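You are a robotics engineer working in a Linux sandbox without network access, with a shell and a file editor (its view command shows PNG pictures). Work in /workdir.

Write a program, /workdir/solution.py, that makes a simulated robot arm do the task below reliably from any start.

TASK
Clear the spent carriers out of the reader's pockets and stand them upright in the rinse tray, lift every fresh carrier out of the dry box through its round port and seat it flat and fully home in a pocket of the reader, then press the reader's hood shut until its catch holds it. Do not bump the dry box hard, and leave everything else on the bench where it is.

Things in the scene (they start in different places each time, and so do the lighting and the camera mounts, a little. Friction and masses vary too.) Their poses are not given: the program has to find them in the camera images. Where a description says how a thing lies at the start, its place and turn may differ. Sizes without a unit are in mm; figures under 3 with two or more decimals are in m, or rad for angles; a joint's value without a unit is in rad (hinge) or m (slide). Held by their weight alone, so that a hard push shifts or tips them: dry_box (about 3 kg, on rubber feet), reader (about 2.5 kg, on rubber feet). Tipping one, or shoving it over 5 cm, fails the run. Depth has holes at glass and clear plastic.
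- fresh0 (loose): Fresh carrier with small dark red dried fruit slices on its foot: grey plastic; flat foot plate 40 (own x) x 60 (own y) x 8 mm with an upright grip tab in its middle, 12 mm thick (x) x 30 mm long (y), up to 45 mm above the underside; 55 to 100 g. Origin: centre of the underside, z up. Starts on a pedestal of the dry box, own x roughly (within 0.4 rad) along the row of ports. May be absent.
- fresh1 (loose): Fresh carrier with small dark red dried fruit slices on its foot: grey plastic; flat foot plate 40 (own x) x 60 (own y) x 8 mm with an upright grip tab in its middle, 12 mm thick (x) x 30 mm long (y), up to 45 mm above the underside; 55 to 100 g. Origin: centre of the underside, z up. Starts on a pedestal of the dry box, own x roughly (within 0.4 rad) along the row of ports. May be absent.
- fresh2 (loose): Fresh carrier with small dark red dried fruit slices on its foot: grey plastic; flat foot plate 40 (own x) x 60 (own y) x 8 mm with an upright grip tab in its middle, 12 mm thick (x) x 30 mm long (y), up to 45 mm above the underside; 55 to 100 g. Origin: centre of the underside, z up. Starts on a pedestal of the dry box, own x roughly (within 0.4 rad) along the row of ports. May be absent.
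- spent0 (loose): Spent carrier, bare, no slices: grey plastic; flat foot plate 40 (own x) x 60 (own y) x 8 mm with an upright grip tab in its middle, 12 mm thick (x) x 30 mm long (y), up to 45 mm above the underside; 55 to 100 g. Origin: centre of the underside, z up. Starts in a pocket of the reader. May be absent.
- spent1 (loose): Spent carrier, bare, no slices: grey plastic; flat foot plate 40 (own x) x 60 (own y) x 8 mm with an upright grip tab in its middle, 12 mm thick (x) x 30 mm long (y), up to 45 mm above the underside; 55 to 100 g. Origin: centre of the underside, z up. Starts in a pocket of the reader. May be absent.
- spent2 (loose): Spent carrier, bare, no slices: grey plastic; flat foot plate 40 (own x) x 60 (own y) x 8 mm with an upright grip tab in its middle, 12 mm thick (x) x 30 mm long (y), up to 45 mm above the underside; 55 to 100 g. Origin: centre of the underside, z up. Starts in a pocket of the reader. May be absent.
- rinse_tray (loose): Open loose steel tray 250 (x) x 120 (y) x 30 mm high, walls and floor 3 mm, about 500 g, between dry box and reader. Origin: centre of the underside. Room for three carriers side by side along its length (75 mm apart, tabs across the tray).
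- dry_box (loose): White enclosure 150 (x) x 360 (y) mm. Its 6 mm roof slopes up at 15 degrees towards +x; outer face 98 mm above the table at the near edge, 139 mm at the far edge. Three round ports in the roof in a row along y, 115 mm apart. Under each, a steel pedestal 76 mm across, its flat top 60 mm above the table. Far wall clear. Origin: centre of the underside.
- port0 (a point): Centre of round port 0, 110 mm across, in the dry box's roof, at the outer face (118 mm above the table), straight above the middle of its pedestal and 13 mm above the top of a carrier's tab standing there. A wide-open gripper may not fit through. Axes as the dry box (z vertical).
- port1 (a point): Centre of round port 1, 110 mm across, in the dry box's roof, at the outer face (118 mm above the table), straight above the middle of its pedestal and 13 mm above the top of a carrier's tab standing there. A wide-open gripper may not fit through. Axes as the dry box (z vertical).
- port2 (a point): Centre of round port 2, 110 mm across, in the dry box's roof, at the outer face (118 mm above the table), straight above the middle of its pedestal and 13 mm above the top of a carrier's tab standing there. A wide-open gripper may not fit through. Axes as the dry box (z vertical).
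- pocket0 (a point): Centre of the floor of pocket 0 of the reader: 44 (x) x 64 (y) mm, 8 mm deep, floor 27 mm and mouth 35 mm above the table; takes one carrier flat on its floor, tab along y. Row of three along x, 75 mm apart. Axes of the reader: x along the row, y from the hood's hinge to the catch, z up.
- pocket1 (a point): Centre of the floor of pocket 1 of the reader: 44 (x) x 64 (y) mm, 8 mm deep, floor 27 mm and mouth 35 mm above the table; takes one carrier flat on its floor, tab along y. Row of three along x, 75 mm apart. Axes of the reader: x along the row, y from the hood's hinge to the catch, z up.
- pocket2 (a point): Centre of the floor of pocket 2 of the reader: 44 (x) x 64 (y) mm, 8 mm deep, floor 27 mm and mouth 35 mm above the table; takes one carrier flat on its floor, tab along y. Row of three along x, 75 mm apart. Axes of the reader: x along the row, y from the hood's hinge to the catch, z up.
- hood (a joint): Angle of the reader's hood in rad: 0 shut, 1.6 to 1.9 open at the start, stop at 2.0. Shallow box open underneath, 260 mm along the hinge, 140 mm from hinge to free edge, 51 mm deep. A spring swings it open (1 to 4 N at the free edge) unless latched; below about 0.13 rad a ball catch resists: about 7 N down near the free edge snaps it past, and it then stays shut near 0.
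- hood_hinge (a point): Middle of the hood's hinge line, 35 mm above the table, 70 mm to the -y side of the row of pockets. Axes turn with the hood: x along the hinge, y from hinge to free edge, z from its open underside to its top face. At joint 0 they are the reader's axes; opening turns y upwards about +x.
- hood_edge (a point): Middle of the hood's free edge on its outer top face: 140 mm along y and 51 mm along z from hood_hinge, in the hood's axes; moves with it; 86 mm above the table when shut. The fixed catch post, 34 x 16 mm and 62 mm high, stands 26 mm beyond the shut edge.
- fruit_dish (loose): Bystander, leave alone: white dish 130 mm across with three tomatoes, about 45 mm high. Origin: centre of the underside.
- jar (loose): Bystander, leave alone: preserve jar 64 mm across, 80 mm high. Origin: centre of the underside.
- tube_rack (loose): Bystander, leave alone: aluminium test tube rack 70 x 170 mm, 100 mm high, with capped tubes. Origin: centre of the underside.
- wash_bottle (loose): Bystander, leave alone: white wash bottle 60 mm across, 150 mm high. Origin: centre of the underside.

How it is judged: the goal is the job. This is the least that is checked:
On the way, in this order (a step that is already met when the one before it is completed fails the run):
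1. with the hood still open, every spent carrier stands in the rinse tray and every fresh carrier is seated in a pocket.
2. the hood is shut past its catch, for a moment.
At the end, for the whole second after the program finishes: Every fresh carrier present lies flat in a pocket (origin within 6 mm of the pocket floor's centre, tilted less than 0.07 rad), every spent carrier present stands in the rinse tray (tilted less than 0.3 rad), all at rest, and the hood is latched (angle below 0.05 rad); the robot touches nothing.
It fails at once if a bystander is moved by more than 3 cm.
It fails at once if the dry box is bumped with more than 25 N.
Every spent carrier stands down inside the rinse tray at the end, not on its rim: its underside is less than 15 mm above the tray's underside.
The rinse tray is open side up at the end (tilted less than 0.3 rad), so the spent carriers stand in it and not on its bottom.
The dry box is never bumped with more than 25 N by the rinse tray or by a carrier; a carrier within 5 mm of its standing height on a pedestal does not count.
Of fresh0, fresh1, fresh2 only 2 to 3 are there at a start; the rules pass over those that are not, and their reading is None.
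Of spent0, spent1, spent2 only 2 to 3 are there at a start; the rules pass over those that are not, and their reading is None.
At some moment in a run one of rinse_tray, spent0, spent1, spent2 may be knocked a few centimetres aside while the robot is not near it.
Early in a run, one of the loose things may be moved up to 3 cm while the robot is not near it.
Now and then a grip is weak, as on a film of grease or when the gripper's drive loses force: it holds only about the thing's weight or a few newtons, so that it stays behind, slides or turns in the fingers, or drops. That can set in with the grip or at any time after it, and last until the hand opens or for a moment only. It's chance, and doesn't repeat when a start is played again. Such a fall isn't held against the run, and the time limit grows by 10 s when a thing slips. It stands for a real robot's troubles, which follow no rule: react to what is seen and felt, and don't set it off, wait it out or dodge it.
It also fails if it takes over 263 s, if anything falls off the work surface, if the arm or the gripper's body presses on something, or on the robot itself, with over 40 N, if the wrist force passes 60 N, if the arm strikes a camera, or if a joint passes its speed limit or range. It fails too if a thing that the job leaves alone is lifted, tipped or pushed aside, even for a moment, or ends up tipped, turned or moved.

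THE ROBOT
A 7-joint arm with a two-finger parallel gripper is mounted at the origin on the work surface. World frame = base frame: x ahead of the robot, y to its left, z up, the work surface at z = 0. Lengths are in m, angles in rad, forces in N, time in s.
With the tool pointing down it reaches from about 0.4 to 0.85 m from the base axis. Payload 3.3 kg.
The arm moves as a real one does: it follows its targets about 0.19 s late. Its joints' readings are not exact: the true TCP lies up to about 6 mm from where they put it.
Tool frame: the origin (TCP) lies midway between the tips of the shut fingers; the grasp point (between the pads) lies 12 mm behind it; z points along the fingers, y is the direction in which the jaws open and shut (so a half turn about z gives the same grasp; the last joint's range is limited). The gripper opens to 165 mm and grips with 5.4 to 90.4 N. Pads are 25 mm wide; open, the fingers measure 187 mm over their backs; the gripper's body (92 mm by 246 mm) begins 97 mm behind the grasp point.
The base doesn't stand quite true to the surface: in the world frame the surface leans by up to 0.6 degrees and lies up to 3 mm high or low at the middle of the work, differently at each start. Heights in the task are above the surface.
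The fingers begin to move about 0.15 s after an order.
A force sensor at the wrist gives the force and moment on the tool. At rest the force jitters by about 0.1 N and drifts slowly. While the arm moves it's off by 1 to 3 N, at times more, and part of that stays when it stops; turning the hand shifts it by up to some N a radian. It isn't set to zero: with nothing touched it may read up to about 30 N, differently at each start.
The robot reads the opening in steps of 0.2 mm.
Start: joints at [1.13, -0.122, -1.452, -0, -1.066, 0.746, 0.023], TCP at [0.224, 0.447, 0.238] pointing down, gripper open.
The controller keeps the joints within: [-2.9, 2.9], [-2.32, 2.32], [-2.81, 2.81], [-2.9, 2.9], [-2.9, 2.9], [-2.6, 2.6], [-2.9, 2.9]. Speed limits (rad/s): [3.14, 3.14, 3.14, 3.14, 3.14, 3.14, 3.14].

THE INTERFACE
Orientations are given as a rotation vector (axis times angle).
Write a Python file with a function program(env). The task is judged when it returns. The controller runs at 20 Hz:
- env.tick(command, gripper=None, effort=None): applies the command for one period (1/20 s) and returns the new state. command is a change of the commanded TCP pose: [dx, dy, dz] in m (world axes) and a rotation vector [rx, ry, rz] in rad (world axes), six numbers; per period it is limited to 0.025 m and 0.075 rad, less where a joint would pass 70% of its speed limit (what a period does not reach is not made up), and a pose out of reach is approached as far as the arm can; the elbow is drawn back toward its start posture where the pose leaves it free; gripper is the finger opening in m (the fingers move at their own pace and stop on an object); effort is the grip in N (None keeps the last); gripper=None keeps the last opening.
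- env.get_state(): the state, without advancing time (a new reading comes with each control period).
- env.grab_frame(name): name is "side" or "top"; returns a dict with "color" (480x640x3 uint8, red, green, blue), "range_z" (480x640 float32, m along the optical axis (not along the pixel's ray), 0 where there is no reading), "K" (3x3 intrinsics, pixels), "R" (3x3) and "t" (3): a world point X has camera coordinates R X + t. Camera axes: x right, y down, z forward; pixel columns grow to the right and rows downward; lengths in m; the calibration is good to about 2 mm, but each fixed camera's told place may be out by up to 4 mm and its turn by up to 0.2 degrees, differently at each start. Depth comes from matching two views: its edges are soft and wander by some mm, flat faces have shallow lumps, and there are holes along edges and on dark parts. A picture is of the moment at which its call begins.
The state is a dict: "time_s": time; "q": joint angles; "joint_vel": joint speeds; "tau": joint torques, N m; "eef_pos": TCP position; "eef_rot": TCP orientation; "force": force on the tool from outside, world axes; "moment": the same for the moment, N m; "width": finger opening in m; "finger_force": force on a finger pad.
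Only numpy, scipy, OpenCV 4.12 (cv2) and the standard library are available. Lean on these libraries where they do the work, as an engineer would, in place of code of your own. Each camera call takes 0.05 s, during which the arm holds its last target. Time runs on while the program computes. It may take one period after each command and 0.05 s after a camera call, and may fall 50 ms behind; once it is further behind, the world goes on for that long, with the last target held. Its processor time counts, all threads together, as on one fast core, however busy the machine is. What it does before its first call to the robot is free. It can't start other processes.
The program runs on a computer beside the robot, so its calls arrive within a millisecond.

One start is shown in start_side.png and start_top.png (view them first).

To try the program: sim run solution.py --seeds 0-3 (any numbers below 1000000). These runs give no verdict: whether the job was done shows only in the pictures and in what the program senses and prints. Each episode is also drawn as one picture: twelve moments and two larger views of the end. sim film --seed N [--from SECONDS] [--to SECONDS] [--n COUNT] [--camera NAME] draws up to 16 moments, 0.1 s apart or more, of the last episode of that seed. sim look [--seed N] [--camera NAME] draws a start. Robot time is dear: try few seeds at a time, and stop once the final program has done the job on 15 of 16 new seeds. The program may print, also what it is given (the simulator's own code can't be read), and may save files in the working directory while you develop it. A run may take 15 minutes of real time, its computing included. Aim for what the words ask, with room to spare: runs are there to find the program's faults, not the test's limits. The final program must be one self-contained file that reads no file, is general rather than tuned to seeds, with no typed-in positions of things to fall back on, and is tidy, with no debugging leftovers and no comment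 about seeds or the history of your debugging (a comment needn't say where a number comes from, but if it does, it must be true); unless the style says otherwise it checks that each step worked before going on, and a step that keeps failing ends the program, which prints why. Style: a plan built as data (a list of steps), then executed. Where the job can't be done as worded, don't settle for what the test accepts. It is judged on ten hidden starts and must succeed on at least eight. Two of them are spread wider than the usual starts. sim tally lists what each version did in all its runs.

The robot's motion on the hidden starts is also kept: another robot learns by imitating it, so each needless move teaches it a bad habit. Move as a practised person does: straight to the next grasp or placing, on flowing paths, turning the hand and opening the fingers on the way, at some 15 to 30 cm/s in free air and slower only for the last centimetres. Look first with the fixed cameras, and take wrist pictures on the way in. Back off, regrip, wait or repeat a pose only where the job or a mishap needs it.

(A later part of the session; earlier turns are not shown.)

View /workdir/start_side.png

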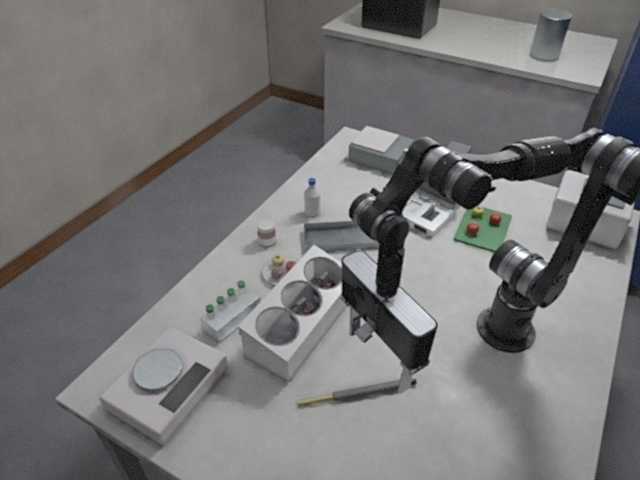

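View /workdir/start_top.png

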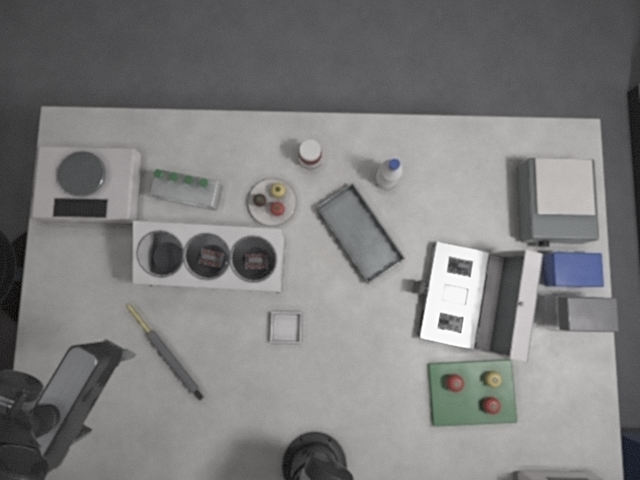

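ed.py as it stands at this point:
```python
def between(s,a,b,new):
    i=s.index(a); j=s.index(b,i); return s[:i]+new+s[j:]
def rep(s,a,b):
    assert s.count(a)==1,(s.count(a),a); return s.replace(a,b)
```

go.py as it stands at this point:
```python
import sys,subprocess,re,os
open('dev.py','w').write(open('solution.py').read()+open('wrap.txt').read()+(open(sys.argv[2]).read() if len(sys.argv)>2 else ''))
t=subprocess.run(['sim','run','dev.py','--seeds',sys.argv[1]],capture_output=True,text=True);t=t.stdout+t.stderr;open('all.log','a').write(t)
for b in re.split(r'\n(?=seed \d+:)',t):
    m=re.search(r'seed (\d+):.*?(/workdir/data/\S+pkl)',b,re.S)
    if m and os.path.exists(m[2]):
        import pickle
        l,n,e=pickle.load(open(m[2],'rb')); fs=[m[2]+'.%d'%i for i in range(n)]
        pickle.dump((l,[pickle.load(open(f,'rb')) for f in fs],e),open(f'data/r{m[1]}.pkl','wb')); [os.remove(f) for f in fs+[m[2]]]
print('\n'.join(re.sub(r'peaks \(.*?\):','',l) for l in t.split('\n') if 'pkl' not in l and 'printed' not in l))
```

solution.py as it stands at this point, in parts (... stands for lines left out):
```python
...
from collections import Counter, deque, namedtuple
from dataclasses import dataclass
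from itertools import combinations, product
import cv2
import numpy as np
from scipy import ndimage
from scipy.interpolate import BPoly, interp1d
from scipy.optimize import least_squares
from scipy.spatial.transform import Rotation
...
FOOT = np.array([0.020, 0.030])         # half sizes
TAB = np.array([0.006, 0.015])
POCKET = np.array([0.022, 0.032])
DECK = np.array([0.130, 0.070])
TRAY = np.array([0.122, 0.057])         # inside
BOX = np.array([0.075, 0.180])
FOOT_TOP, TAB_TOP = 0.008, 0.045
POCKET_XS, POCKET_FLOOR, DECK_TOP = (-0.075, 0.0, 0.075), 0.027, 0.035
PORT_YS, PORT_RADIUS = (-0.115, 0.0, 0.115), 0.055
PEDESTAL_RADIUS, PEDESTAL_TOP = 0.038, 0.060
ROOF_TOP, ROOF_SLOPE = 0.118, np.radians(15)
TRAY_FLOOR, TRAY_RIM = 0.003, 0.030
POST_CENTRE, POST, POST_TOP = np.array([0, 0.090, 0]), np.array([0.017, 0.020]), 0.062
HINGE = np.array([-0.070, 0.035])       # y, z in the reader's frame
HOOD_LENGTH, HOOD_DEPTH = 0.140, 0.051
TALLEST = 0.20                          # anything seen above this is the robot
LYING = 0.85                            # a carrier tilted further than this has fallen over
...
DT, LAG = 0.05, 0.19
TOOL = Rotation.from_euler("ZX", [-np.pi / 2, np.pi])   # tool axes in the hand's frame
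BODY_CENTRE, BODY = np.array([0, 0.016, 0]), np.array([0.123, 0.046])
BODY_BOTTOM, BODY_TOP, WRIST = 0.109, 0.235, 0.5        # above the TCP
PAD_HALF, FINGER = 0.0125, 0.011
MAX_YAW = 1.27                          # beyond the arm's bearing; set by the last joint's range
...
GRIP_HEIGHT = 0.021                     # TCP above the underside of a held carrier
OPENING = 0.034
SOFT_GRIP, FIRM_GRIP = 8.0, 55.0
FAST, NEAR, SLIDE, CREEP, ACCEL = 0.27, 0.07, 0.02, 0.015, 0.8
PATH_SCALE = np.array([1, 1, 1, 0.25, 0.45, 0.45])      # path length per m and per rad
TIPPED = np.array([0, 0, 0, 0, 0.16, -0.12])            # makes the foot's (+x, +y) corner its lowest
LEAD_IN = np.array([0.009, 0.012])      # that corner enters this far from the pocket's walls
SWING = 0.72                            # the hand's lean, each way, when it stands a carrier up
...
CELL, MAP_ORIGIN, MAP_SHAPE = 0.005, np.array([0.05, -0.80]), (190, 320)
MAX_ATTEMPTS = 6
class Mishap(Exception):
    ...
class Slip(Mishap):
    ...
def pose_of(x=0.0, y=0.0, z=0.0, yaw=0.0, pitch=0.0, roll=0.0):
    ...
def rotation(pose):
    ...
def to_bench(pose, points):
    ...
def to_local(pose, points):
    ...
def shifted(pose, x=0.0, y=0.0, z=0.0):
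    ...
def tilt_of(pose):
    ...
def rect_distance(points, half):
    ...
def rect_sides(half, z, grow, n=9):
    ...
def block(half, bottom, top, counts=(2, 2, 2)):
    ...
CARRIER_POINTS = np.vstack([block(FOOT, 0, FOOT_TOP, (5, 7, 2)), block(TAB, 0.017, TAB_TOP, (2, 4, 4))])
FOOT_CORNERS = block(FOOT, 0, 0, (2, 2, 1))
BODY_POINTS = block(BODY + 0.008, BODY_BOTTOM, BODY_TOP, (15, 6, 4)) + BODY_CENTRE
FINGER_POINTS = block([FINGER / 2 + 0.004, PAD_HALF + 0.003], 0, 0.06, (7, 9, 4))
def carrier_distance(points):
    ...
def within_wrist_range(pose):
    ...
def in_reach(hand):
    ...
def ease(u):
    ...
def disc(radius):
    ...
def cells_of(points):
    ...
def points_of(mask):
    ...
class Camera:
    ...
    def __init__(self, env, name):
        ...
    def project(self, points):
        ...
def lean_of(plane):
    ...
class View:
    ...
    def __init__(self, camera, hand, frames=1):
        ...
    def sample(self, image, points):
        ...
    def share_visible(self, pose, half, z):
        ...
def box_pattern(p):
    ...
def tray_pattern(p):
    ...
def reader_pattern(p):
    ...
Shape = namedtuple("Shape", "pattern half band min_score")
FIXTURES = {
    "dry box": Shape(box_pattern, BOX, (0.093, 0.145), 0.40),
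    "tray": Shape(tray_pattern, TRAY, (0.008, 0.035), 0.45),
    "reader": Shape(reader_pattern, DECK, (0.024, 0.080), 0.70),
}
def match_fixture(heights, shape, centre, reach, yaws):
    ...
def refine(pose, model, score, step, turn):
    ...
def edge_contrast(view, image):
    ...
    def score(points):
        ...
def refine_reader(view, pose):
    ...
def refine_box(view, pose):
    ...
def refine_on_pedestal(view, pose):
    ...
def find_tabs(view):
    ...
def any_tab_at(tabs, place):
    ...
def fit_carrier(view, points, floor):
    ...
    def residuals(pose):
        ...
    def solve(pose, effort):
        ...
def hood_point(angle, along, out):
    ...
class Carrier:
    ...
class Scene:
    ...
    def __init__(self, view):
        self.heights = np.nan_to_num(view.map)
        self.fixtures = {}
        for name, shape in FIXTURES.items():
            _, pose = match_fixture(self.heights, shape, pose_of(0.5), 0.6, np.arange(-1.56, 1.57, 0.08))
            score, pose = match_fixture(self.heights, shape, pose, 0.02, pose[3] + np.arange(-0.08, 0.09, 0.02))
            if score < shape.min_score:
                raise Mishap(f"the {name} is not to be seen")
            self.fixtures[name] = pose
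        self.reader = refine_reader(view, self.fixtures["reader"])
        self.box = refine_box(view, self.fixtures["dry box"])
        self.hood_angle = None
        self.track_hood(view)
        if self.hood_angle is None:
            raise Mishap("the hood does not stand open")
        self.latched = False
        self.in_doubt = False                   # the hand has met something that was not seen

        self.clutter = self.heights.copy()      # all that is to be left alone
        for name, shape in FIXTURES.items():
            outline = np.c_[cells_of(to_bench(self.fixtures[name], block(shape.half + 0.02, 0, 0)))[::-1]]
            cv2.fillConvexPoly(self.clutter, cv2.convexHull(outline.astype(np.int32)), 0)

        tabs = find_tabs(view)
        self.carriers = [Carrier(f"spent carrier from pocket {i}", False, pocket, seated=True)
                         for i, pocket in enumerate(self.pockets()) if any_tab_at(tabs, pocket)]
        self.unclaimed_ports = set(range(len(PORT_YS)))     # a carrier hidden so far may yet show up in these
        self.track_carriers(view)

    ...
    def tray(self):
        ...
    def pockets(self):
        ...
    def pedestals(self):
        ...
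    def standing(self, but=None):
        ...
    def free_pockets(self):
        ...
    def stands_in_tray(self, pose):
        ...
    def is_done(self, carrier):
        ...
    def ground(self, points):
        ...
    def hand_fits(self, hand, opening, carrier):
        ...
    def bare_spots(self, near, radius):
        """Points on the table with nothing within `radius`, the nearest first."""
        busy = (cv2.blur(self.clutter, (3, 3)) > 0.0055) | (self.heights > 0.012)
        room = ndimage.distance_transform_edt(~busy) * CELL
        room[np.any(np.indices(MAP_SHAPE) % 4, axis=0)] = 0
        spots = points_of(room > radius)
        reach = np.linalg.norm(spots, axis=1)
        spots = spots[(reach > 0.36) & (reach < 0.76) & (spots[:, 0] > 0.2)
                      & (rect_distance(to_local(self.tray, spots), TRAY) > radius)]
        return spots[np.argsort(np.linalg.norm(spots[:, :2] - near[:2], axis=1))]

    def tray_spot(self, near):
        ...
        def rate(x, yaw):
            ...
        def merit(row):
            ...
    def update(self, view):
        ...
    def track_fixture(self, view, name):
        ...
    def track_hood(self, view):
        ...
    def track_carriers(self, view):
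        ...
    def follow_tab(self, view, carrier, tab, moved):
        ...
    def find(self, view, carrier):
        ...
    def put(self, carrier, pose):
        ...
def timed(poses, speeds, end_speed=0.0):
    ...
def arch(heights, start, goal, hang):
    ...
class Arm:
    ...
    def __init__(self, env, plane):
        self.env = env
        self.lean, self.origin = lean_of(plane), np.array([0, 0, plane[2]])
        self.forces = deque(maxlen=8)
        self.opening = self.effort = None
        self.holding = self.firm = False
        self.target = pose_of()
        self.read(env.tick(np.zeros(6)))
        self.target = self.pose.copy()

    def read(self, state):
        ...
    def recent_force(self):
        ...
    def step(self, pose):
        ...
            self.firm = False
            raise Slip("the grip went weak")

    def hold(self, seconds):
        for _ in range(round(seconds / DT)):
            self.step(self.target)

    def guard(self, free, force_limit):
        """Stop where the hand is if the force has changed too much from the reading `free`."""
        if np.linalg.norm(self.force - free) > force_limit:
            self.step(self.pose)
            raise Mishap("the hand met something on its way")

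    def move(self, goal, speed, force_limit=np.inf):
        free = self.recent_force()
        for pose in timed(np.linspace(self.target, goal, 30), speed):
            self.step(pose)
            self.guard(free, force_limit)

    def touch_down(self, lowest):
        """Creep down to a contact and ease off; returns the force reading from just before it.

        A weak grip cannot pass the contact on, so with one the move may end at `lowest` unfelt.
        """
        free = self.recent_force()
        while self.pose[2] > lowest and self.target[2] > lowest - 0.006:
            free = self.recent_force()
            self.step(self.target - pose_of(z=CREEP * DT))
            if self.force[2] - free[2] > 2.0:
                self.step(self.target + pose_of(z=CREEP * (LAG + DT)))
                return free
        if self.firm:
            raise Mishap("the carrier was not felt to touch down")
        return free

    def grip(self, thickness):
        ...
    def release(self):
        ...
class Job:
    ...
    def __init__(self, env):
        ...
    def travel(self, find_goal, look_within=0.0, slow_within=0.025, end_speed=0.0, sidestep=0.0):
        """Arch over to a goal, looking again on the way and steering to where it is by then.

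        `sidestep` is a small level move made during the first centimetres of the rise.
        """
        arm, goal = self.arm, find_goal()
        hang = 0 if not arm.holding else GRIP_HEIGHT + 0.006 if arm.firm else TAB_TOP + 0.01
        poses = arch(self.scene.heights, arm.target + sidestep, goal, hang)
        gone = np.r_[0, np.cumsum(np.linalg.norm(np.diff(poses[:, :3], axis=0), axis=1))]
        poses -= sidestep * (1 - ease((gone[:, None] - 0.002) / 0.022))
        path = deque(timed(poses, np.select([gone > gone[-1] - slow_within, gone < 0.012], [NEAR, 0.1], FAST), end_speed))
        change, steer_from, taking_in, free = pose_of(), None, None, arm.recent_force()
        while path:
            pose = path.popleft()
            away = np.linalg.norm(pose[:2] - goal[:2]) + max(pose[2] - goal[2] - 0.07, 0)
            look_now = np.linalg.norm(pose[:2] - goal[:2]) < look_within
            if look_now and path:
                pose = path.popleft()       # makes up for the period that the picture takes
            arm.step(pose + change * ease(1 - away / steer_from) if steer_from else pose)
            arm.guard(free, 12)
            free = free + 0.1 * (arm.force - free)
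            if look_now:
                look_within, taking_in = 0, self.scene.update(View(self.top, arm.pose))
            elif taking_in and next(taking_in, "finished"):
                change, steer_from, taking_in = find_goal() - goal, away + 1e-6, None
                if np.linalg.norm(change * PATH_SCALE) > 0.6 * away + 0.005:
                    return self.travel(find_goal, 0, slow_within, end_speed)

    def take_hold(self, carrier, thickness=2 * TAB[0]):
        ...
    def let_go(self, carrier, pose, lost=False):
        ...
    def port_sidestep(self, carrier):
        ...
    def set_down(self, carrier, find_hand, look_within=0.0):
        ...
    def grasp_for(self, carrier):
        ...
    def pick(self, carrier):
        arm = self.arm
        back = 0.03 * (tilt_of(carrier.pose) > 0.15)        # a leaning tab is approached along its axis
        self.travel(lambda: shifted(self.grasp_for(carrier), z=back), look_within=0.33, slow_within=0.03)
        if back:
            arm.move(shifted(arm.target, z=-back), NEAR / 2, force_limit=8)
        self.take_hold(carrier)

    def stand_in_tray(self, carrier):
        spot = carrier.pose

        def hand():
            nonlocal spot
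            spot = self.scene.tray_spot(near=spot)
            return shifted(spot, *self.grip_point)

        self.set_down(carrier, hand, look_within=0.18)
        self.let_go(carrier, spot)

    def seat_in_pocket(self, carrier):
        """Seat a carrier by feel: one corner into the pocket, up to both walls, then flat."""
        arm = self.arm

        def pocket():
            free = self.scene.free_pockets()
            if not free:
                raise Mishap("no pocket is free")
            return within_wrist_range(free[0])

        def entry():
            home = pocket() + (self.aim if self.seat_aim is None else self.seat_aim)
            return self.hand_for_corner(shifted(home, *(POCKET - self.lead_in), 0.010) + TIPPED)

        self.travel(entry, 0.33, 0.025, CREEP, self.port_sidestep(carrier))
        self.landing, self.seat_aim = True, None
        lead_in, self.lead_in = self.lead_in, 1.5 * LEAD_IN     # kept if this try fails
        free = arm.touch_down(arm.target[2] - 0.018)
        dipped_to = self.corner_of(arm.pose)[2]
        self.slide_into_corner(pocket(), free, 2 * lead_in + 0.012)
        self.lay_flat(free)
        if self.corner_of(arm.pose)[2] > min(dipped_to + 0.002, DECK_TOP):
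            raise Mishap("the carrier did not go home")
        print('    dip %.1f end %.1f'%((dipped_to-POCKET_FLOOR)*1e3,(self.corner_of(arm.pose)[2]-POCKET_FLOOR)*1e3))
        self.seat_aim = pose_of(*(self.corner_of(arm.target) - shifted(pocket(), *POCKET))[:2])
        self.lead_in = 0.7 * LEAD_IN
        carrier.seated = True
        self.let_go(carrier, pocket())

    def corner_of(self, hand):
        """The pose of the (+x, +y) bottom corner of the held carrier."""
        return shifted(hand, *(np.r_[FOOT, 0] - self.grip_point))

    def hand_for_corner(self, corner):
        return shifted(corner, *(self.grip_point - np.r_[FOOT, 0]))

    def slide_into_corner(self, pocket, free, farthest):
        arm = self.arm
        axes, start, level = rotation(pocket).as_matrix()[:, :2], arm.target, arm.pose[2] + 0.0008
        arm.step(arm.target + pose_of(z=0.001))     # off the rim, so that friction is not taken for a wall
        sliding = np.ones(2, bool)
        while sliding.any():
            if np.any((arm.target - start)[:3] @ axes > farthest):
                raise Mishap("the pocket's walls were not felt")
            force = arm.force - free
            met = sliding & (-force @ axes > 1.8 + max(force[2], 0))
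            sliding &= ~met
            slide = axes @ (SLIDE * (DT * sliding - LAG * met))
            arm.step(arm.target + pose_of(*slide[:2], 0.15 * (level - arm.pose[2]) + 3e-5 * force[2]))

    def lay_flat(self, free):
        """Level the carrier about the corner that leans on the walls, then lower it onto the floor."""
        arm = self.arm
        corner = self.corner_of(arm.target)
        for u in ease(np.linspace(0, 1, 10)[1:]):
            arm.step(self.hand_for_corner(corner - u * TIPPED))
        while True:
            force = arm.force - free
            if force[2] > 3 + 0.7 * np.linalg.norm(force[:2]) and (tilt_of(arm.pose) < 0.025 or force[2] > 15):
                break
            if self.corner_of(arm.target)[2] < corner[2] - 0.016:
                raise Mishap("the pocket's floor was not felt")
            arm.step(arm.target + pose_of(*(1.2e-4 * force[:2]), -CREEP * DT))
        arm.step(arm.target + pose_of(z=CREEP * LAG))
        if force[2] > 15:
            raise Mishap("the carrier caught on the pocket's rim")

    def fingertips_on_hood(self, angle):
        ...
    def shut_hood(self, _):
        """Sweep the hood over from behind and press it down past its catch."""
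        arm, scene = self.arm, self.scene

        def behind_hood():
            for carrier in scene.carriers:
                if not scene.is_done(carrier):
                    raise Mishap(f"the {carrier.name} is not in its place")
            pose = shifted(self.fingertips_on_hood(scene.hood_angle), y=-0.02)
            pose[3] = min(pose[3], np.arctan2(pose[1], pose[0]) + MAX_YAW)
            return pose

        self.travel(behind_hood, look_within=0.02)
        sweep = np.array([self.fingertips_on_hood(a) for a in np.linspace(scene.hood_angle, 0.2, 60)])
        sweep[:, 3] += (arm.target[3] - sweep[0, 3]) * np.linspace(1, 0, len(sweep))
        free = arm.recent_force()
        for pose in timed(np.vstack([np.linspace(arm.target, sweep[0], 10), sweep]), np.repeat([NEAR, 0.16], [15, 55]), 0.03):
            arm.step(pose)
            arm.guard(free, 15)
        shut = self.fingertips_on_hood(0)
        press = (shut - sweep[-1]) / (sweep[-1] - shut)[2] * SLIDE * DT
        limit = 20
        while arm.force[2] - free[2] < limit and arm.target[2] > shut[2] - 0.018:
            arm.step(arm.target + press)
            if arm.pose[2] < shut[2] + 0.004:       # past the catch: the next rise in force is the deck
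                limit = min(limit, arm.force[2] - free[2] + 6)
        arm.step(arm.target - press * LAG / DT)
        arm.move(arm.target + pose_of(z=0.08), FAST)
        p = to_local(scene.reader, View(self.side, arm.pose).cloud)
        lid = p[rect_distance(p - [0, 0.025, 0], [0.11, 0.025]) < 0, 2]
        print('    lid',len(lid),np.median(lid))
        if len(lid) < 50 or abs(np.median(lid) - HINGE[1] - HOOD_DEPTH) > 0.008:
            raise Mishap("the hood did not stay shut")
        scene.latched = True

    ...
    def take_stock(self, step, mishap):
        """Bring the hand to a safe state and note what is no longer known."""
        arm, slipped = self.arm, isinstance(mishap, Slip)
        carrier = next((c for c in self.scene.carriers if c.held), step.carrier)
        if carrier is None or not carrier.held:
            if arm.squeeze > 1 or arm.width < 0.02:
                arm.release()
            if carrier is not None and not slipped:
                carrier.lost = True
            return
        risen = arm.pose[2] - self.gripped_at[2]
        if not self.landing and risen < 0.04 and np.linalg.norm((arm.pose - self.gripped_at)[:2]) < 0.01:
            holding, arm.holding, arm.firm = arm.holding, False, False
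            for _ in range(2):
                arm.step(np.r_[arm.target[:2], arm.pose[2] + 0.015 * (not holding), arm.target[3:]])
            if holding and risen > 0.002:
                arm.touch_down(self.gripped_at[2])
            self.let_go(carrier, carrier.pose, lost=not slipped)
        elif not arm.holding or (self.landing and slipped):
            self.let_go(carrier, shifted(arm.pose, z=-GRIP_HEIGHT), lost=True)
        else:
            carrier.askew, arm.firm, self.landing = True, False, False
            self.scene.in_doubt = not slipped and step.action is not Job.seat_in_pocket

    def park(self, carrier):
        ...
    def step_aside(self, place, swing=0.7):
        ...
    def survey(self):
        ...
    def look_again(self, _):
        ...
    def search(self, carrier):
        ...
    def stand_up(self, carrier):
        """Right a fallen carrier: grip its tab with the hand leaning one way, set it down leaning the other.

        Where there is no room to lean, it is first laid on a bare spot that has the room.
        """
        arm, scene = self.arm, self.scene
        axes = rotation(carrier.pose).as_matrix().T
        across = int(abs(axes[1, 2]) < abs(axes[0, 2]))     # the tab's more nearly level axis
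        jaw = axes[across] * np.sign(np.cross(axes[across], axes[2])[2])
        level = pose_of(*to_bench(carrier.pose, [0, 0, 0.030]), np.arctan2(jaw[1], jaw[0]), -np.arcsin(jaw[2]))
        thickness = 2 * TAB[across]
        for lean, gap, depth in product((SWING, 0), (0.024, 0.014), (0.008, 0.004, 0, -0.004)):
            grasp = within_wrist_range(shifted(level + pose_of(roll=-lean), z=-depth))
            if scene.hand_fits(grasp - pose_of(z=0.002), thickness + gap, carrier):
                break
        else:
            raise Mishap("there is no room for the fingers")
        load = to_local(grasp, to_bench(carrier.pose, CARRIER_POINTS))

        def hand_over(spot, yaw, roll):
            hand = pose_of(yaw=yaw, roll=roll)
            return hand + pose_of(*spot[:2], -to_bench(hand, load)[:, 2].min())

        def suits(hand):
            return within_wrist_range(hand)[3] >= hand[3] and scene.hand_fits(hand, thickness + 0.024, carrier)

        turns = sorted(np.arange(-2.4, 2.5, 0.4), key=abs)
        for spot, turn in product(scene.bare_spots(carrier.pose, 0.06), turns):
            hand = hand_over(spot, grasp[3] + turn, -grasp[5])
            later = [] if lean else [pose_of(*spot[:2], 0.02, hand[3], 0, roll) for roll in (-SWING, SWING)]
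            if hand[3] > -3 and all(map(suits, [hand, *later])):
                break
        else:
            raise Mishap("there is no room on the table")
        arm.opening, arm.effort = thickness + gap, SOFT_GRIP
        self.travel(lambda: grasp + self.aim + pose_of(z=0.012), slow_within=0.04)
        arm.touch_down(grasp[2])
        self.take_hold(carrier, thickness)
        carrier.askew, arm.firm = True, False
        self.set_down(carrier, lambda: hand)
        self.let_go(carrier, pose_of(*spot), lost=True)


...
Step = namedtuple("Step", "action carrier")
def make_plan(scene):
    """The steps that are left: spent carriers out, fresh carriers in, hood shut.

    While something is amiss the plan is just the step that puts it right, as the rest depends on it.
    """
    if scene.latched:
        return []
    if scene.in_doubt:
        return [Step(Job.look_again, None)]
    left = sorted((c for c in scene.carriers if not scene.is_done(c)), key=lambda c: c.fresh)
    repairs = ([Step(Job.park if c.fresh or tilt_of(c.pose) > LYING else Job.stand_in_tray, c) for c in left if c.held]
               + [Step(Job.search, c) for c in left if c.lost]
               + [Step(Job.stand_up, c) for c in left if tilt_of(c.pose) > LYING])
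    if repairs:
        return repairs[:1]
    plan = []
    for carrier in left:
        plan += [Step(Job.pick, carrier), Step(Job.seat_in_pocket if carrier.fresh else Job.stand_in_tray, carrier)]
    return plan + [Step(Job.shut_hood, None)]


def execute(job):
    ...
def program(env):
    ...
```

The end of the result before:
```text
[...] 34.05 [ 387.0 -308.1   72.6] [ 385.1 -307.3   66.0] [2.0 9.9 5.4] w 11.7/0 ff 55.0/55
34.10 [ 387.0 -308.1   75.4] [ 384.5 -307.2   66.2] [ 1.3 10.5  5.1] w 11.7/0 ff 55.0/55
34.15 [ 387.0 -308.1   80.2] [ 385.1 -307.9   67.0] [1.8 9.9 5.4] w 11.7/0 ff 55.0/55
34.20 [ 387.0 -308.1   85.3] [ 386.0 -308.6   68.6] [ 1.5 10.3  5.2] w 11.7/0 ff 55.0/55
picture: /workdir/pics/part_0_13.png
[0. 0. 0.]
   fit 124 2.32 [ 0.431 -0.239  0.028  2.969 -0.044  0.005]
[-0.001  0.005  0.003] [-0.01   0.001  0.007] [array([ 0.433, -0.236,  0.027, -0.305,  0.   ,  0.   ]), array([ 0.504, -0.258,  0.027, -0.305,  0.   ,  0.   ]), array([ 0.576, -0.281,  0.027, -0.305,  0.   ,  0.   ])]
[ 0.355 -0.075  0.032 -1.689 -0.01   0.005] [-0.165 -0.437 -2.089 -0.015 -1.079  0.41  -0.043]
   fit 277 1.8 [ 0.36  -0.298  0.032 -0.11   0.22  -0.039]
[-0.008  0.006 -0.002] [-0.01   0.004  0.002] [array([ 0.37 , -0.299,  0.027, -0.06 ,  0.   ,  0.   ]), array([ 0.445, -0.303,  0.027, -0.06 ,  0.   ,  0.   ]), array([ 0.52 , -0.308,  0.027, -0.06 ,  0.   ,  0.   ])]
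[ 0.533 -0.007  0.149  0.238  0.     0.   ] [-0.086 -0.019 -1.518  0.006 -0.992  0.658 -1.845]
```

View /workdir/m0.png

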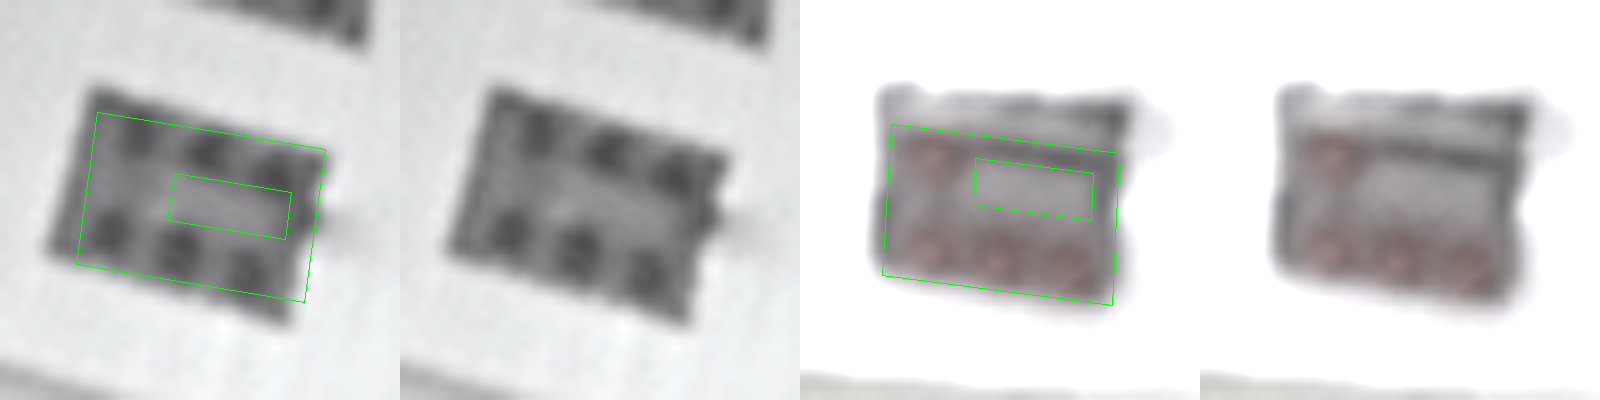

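```bash
cd /workdir; python3 - <<'E'
from ed import *
s=open('solution.py').read()
s=between(s,"    def slide_into_corner","    def lay_flat",'''    def slide_into_corner(self, pocket, free, farthest):
        """Slide along each of the pocket's axes until the carrier leans steadily on that wall."""
        arm = self.arm
        axes, start, level = rotation(pocket).as_matrix()[:, :2], arm.target, arm.pose[2] + 0.0005
        for _ in range(2):
            arm.step(arm.target + pose_of(z=0.0005))    # off the rim, so that friction is not taken for a wall
        leaning, pushes = np.zeros(2, bool), deque([np.zeros(2)], maxlen=2)
        while not leaning.all():
            if np.any((arm.target - start)[:3] @ axes > farthest):
                raise Mishap("the pocket's walls were not felt")
            force = arm.force - free
            pushes.append(-force @ axes)
            met = ~leaning & (np.min(pushes, axis=0) > 1.6 + np.clip(force[2], 0, 3))
            leaning = met | (leaning & (np.max(pushes, axis=0) > 0.6))
            slide = axes @ (SLIDE * (DT * ~leaning - LAG * met))
            arm.step(arm.target + pose_of(*slide[:2], 0.15 * (level - arm.pose[2]) + 2e-5 * force[2]))

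''')
s=rep(s,"        while not leaning.all():\n            if np.any((arm.target - start)[:3] @ axes > farthest):","        deadline = arm.time + 4\n        while not leaning.all():\n            if np.any((arm.target - start)[:3] @ axes > farthest) or arm.time > deadline:")
s=rep(s,"2 * lead_in + 0.012","2 * lead_in + 0.014")
s=between(s,"    def guard(","    def touch_down",'''    def guarded_step(self, pose):
        """Step, but stop where the hand is if the force has jumped and is still rising."""
        self.step(pose)
        before, now = (np.linalg.norm(self.forces[i] - self.usual_force) for i in (-2, -1))
        if now > max(10, before + 1):
            self.step(self.pose)
            self.hold(LAG)
            raise Mishap("the hand met something on its way")
        self.usual_force += np.clip(0.1 * (self.force - self.usual_force), -0.3, 0.3)

    def move(self, goal, speed, end_speed=0.0):
        for pose in timed(np.linspace(self.target, goal, 30), speed, end_speed):
            self.guarded_step(pose)

''')
s=rep(s,"        self.target = self.pose.copy()\n","        self.target, self.usual_force = self.pose.copy(), self.force.copy()\n")
s=rep(s,'''            arm.step(pose + change * ease(1 - away / steer_from) if steer_from else pose)
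            arm.guard(free, 12)
            free = free + 0.1 * (arm.force - free)
''','''            arm.guarded_step(pose + change * ease(1 - away / steer_from) if steer_from else pose)
''')
s=rep(s,"change, steer_from, taking_in, free = pose_of(), None, None, arm.recent_force()","change, steer_from, taking_in = pose_of(), None, None")
s=rep(s,"            arm.step(pose)\n            arm.guard(free, 15)\n","            arm.guarded_step(pose)\n")
s=rep(s,", force_limit=8","")
s=rep(s,'''        self.step(pose)
        before, now = (np.linalg.norm(self.forces[i] - self.usual_force) for i in (-2, -1))
        if now > max(10, before + 1):''','''        self.step(pose)
        force = self.force - self.usual_force
        lifting_off = self.target[2] > self.pose[2] - 0.003 and force[2] > np.linalg.norm(force[:2])
        rising = np.linalg.norm(force) > np.linalg.norm(self.forces[-2] - self.usual_force) + 1
        if np.linalg.norm(force) > 12 and rising and not lifting_off:''')
s=rep(s,"np.clip(0.1 * (self.force - self.usual_force), -0.3, 0.3)","np.clip(0.1 * force, -0.3, 0.3)")
s=between(s,"        level = pose_of(*to_bench(carrier.pose, [0, 0, 0.030])","        else:\n            raise Mishap(\"there is no room for the fingers",'''        thickness = 2 * TAB[across]
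        for (lean, along), gap, depth in product(((SWING, 0.029), (0, 0.042)), (0.024, 0.014), (0.007, 0.004, 0.001, -0.003)):
            grasp = pose_of(*to_bench(carrier.pose, [0, 0, along]), np.arctan2(jaw[1], jaw[0]), -np.arcsin(jaw[2]), -lean)
            grasp = within_wrist_range(grasp - pose_of(z=depth))
            if scene.hand_fits(grasp, thickness + gap, carrier):
                break
''')
s=rep(s,'''        self.travel(lambda: grasp + self.aim + pose_of(z=0.012), slow_within=0.04)
        arm.touch_down(grasp[2])
''','''        above = grasp + self.aim + pose_of(z=0.010)
        self.travel(lambda: shifted(above, z=-0.04), slow_within=0.01)
        arm.move(above, NEAR, CREEP)
        arm.touch_down(grasp[2])
''')
s=rep(s,"self.clutter = self.heights.copy()      # all that is to be left alone","self.clutter = self.heights * (cv2.blur(self.heights, (3, 3)) > 0.0055)     # all that is to be left alone")
s=rep(s,"(cv2.blur(self.clutter, (3, 3)) > 0.0055)","(self.clutter > 0)")
open('solution.py','w').write(s)
E
cat > tip.txt <<'E'

np.set_printoptions(suppress=True)
_T={False:1,True:1}
def _wrap(name):
    f=getattr(Job,name)
    def g(self,c):
        if _T.pop(c.fresh,0):
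            a=self.arm; r=np.random.default_rng(int(abs(a.env.frames[0][2]['t'][0])*1e7)+c.fresh)
            sp=self.scene.bare_spots(pose_of(.48,0.0),.06)[0]; az=np.arctan2(sp[1],sp[0])
            A=r.random()<.5
            goal=pose_of(sp[0],sp[1],.2,az-1.57,-1.2,0) if A else pose_of(sp[0],sp[1],.16,az,0,-1.3)
            self.travel(lambda:goal*[1,1,1,1,0,0],sidestep=self.port_sidestep(c)); a.move(goal,.2); a.hold(.3); print('  TIP','AB'[1-A],np.round(goal,2))
            self.let_go(c,pose_of(*sp),lost=True); a.hold(.4); a.move(goal*[1,1,1,1,0,0],.2); return
        return f(self,c)
    g.__name__=name; setattr(Job,name,g)
_wrap('stand_in_tray');_wrap('seat_in_pocket')
E
python3 go.py 13-16 tip.txt
```

```text
seed 13: ran (89.07 s, 2.12 s of it while the program computed)
   {'wrist_N': 57.19, 'joint_speed': 0.38}
      TIP A [ 0.47 -0.08  0.2  -1.74 -1.2   0.  ]
      14.4 search
       fit 152 2.41 [ 0.475 -0.038 -0.    -1.824  0.005 -0.022]
    the tray has moved
      TIP A [ 0.49 -0.08  0.2  -1.73 -1.2   0.  ]
      50.2 search
    the tray has moved
       fit 297 1.79 [ 0.396 -0.035  0.018  2.12   1.238 -3.081]
      52.4 stand_up
    55.7 s: stand_up (fresh carrier from port 0): the hand met something on its way
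      55.9 search
       fit 210 2.51 [ 0.41  -0.065  0.029  1.566  0.012  1.964]
      59.1 stand_up
    62.2 s: stand_up (fresh carrier from port 0): the hand met something on its way
      62.2 search
       fit 294 1.83 [ 0.405 -0.056  0.019 -2.537  1.258  3.112]
      65.1 stand_up
    68.3 s: stand_up (fresh carrier from port 0): the hand met something on its way
      68.5 search
       fit 287 1.87 [ 0.394 -0.052  0.019  0.484 -1.224 -3.102]
      71.5 stand_up
    74.6 s: stand_up (fresh carrier from port 0): the hand met something on its way
      74.8 search
       fit 271 1.98 [ 0.385 -0.045  0.019 -2.777  1.219  3.114]
      77.8 stand_up
    81.0 s: stand_up (fresh carrier from port 0): the hand met something on its way
      81.2 search
       fit 270 1.95 [ 0.377 -0.038  0.019 -2.874  1.213 -3.139]
      84.2 stand_up
    87.4 s: stand_up (fresh carrier from port 0): the hand met something on its way
    stopped: search (fresh carrier from port 0) keeps failing; last trouble: the hand met something on its way
seed 14: ran (20.91 s, 1.76 s of it while the program computed)
   {'wrist_N': 2.46, 'joint_speed': 0.38}
      TIP B [ 0.47  0.08  0.16  0.17  0.   -1.3 ]
      14.9 search
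       fit 173 2.29 [ 0.591  0.074  0.028 -2.063  0.027  1.966]
      17.0 stand_up
    17.0 s: stand_up (spent carrier from pocket 0): there is no room for the fingers
      17.0 search
       fit 174 2.11 [ 0.591  0.073  0.027 -2.084 -0.004  1.949]
      17.0 stand_up
    17.0 s: stand_up (spent carrier from pocket 0): there is no room for the fingers
      17.0 search
       fit 182 2.04 [ 0.591  0.073  0.028 -2.074  0.02   1.969]
      17.0 stand_up
    17.0 s: stand_up (spent carrier from pocket 0): there is no room for the fingers
      17.0 search
       fit 160 2.47 [ 0.591  0.073  0.027  1.056  0.026 -1.963]
      17.0 stand_up
    17.0 s: stand_up (spent carrier from pocket 0): there is no room for the fingers
      17.0 search
       fit 179 2.37 [ 0.592  0.072  0.028 -2.089  0.011  1.968]
      17.0 stand_up
    17.0 s: stand_up (spent carrier from pocket 0): there is no room for the fingers
      17.0 search
       fit 172 2.45 [ 0.591  0.073  0.028 -2.074  0.022  1.966]
      17.0 stand_up
    17.0 s: stand_up (spent carrier from pocket 0): there is no room for the fingers
    stopped: search (spent carrier from pocket 0) keeps failing; last trouble: there is no room for the fingers
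seed 15: ran (48.46 s, 1.86 s of it while the program computed)
   {'wrist_N': 7.95, 'joint_speed': 0.39}
      TIP A [ 0.37 -0.02  0.2  -1.62 -1.2   0.  ]
      14.9 search
       fit 200 2.3 [ 0.273  0.003 -0.001 -1.552 -0.003 -0.008]
      TIP B [ 0.37 -0.02  0.16 -0.05  0.   -1.3 ]
      42.8 search
       fit 315 1.8 [ 0.28  -0.034  0.02   1.507 -1.208  3.119]
      44.8 stand_up
    44.8 s: stand_up (fresh carrier from port 0): there is no room for the fingers
      44.8 search
       fit 319 2.05 [ 0.28  -0.035  0.02  -1.749  1.195  3.063]
      44.8 stand_up
    44.8 s: stand_up (fresh carrier from port 0): there is no room for the fingers
      44.8 search
       fit 332 1.98 [ 0.28  -0.034  0.02  -1.627  1.201 -3.123]
      44.8 stand_up
    44.8 s: stand_up (fresh carrier from port 0): there is no room for the fingers
      44.8 search
       fit 327 1.73 [ 0.279 -0.035  0.02  -1.647  1.212 -3.1  ]
      44.8 stand_up
    44.8 s: stand_up (fresh carrier from port 0): there is no room for the fingers
      44.8 search
       fit 317 1.94 [ 0.28  -0.034  0.02  -1.536  1.195 -3.048]
      44.8 stand_up
    44.8 s: stand_up (fresh carrier from port 0): there is no room for the fingers
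      44.8 search
       fit 317 1.7 [ 0.281 -0.035  0.02  -1.719  1.187  3.073]
      44.8 stand_up
    44.8 s: stand_up (fresh carrier from port 0): there is no room for the fingers
    stopped: search (fresh carrier from port 0) keeps failing; last trouble: there is no room for the fingers
seed 16: stopped at 61.06 s: the force at the wrist passed 60 N (61.06 s, 0.97 s of it while the program computed)
   {'wrist_N': 60.44, 'joint_speed': 0.38}
    the tray has moved
      TIP A [ 0.47  0.04  0.2  -1.49 -1.2   0.  ]
      15.5 search
       fit 286 1.97 [ 0.392  0.029  0.001  1.176  0.008 -0.01 ]
    23.1 s: stand_in_tray (spent carrier from pocket 0): the grip went weak
      TIP B [ 0.45  0.02  0.16  0.04  0.   -1.3 ]
      50.1 search
       fit 300 2.03 [ 0.528  0.014  0.02  -1.364  1.276  3.085]
      52.1 stand_up
    55.2 s: stand_up (fresh carrier from port 0): the hand met something on its way
      55.4 search
       fit 304 2.08 [ 0.528  0.015  0.02  -1.288  1.226 -3.128]
      58.2 stand_up
seed 13 drawn, picture: /workdir/pics/film_51_13.png
seed 14 drawn, picture: /workdir/pics/film_51_14.png
seed 15 drawn, picture: /workdir/pics/film_51_15.png
seed 16 drawn, picture: /workdir/pics/film_51_16.png
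4 run
```

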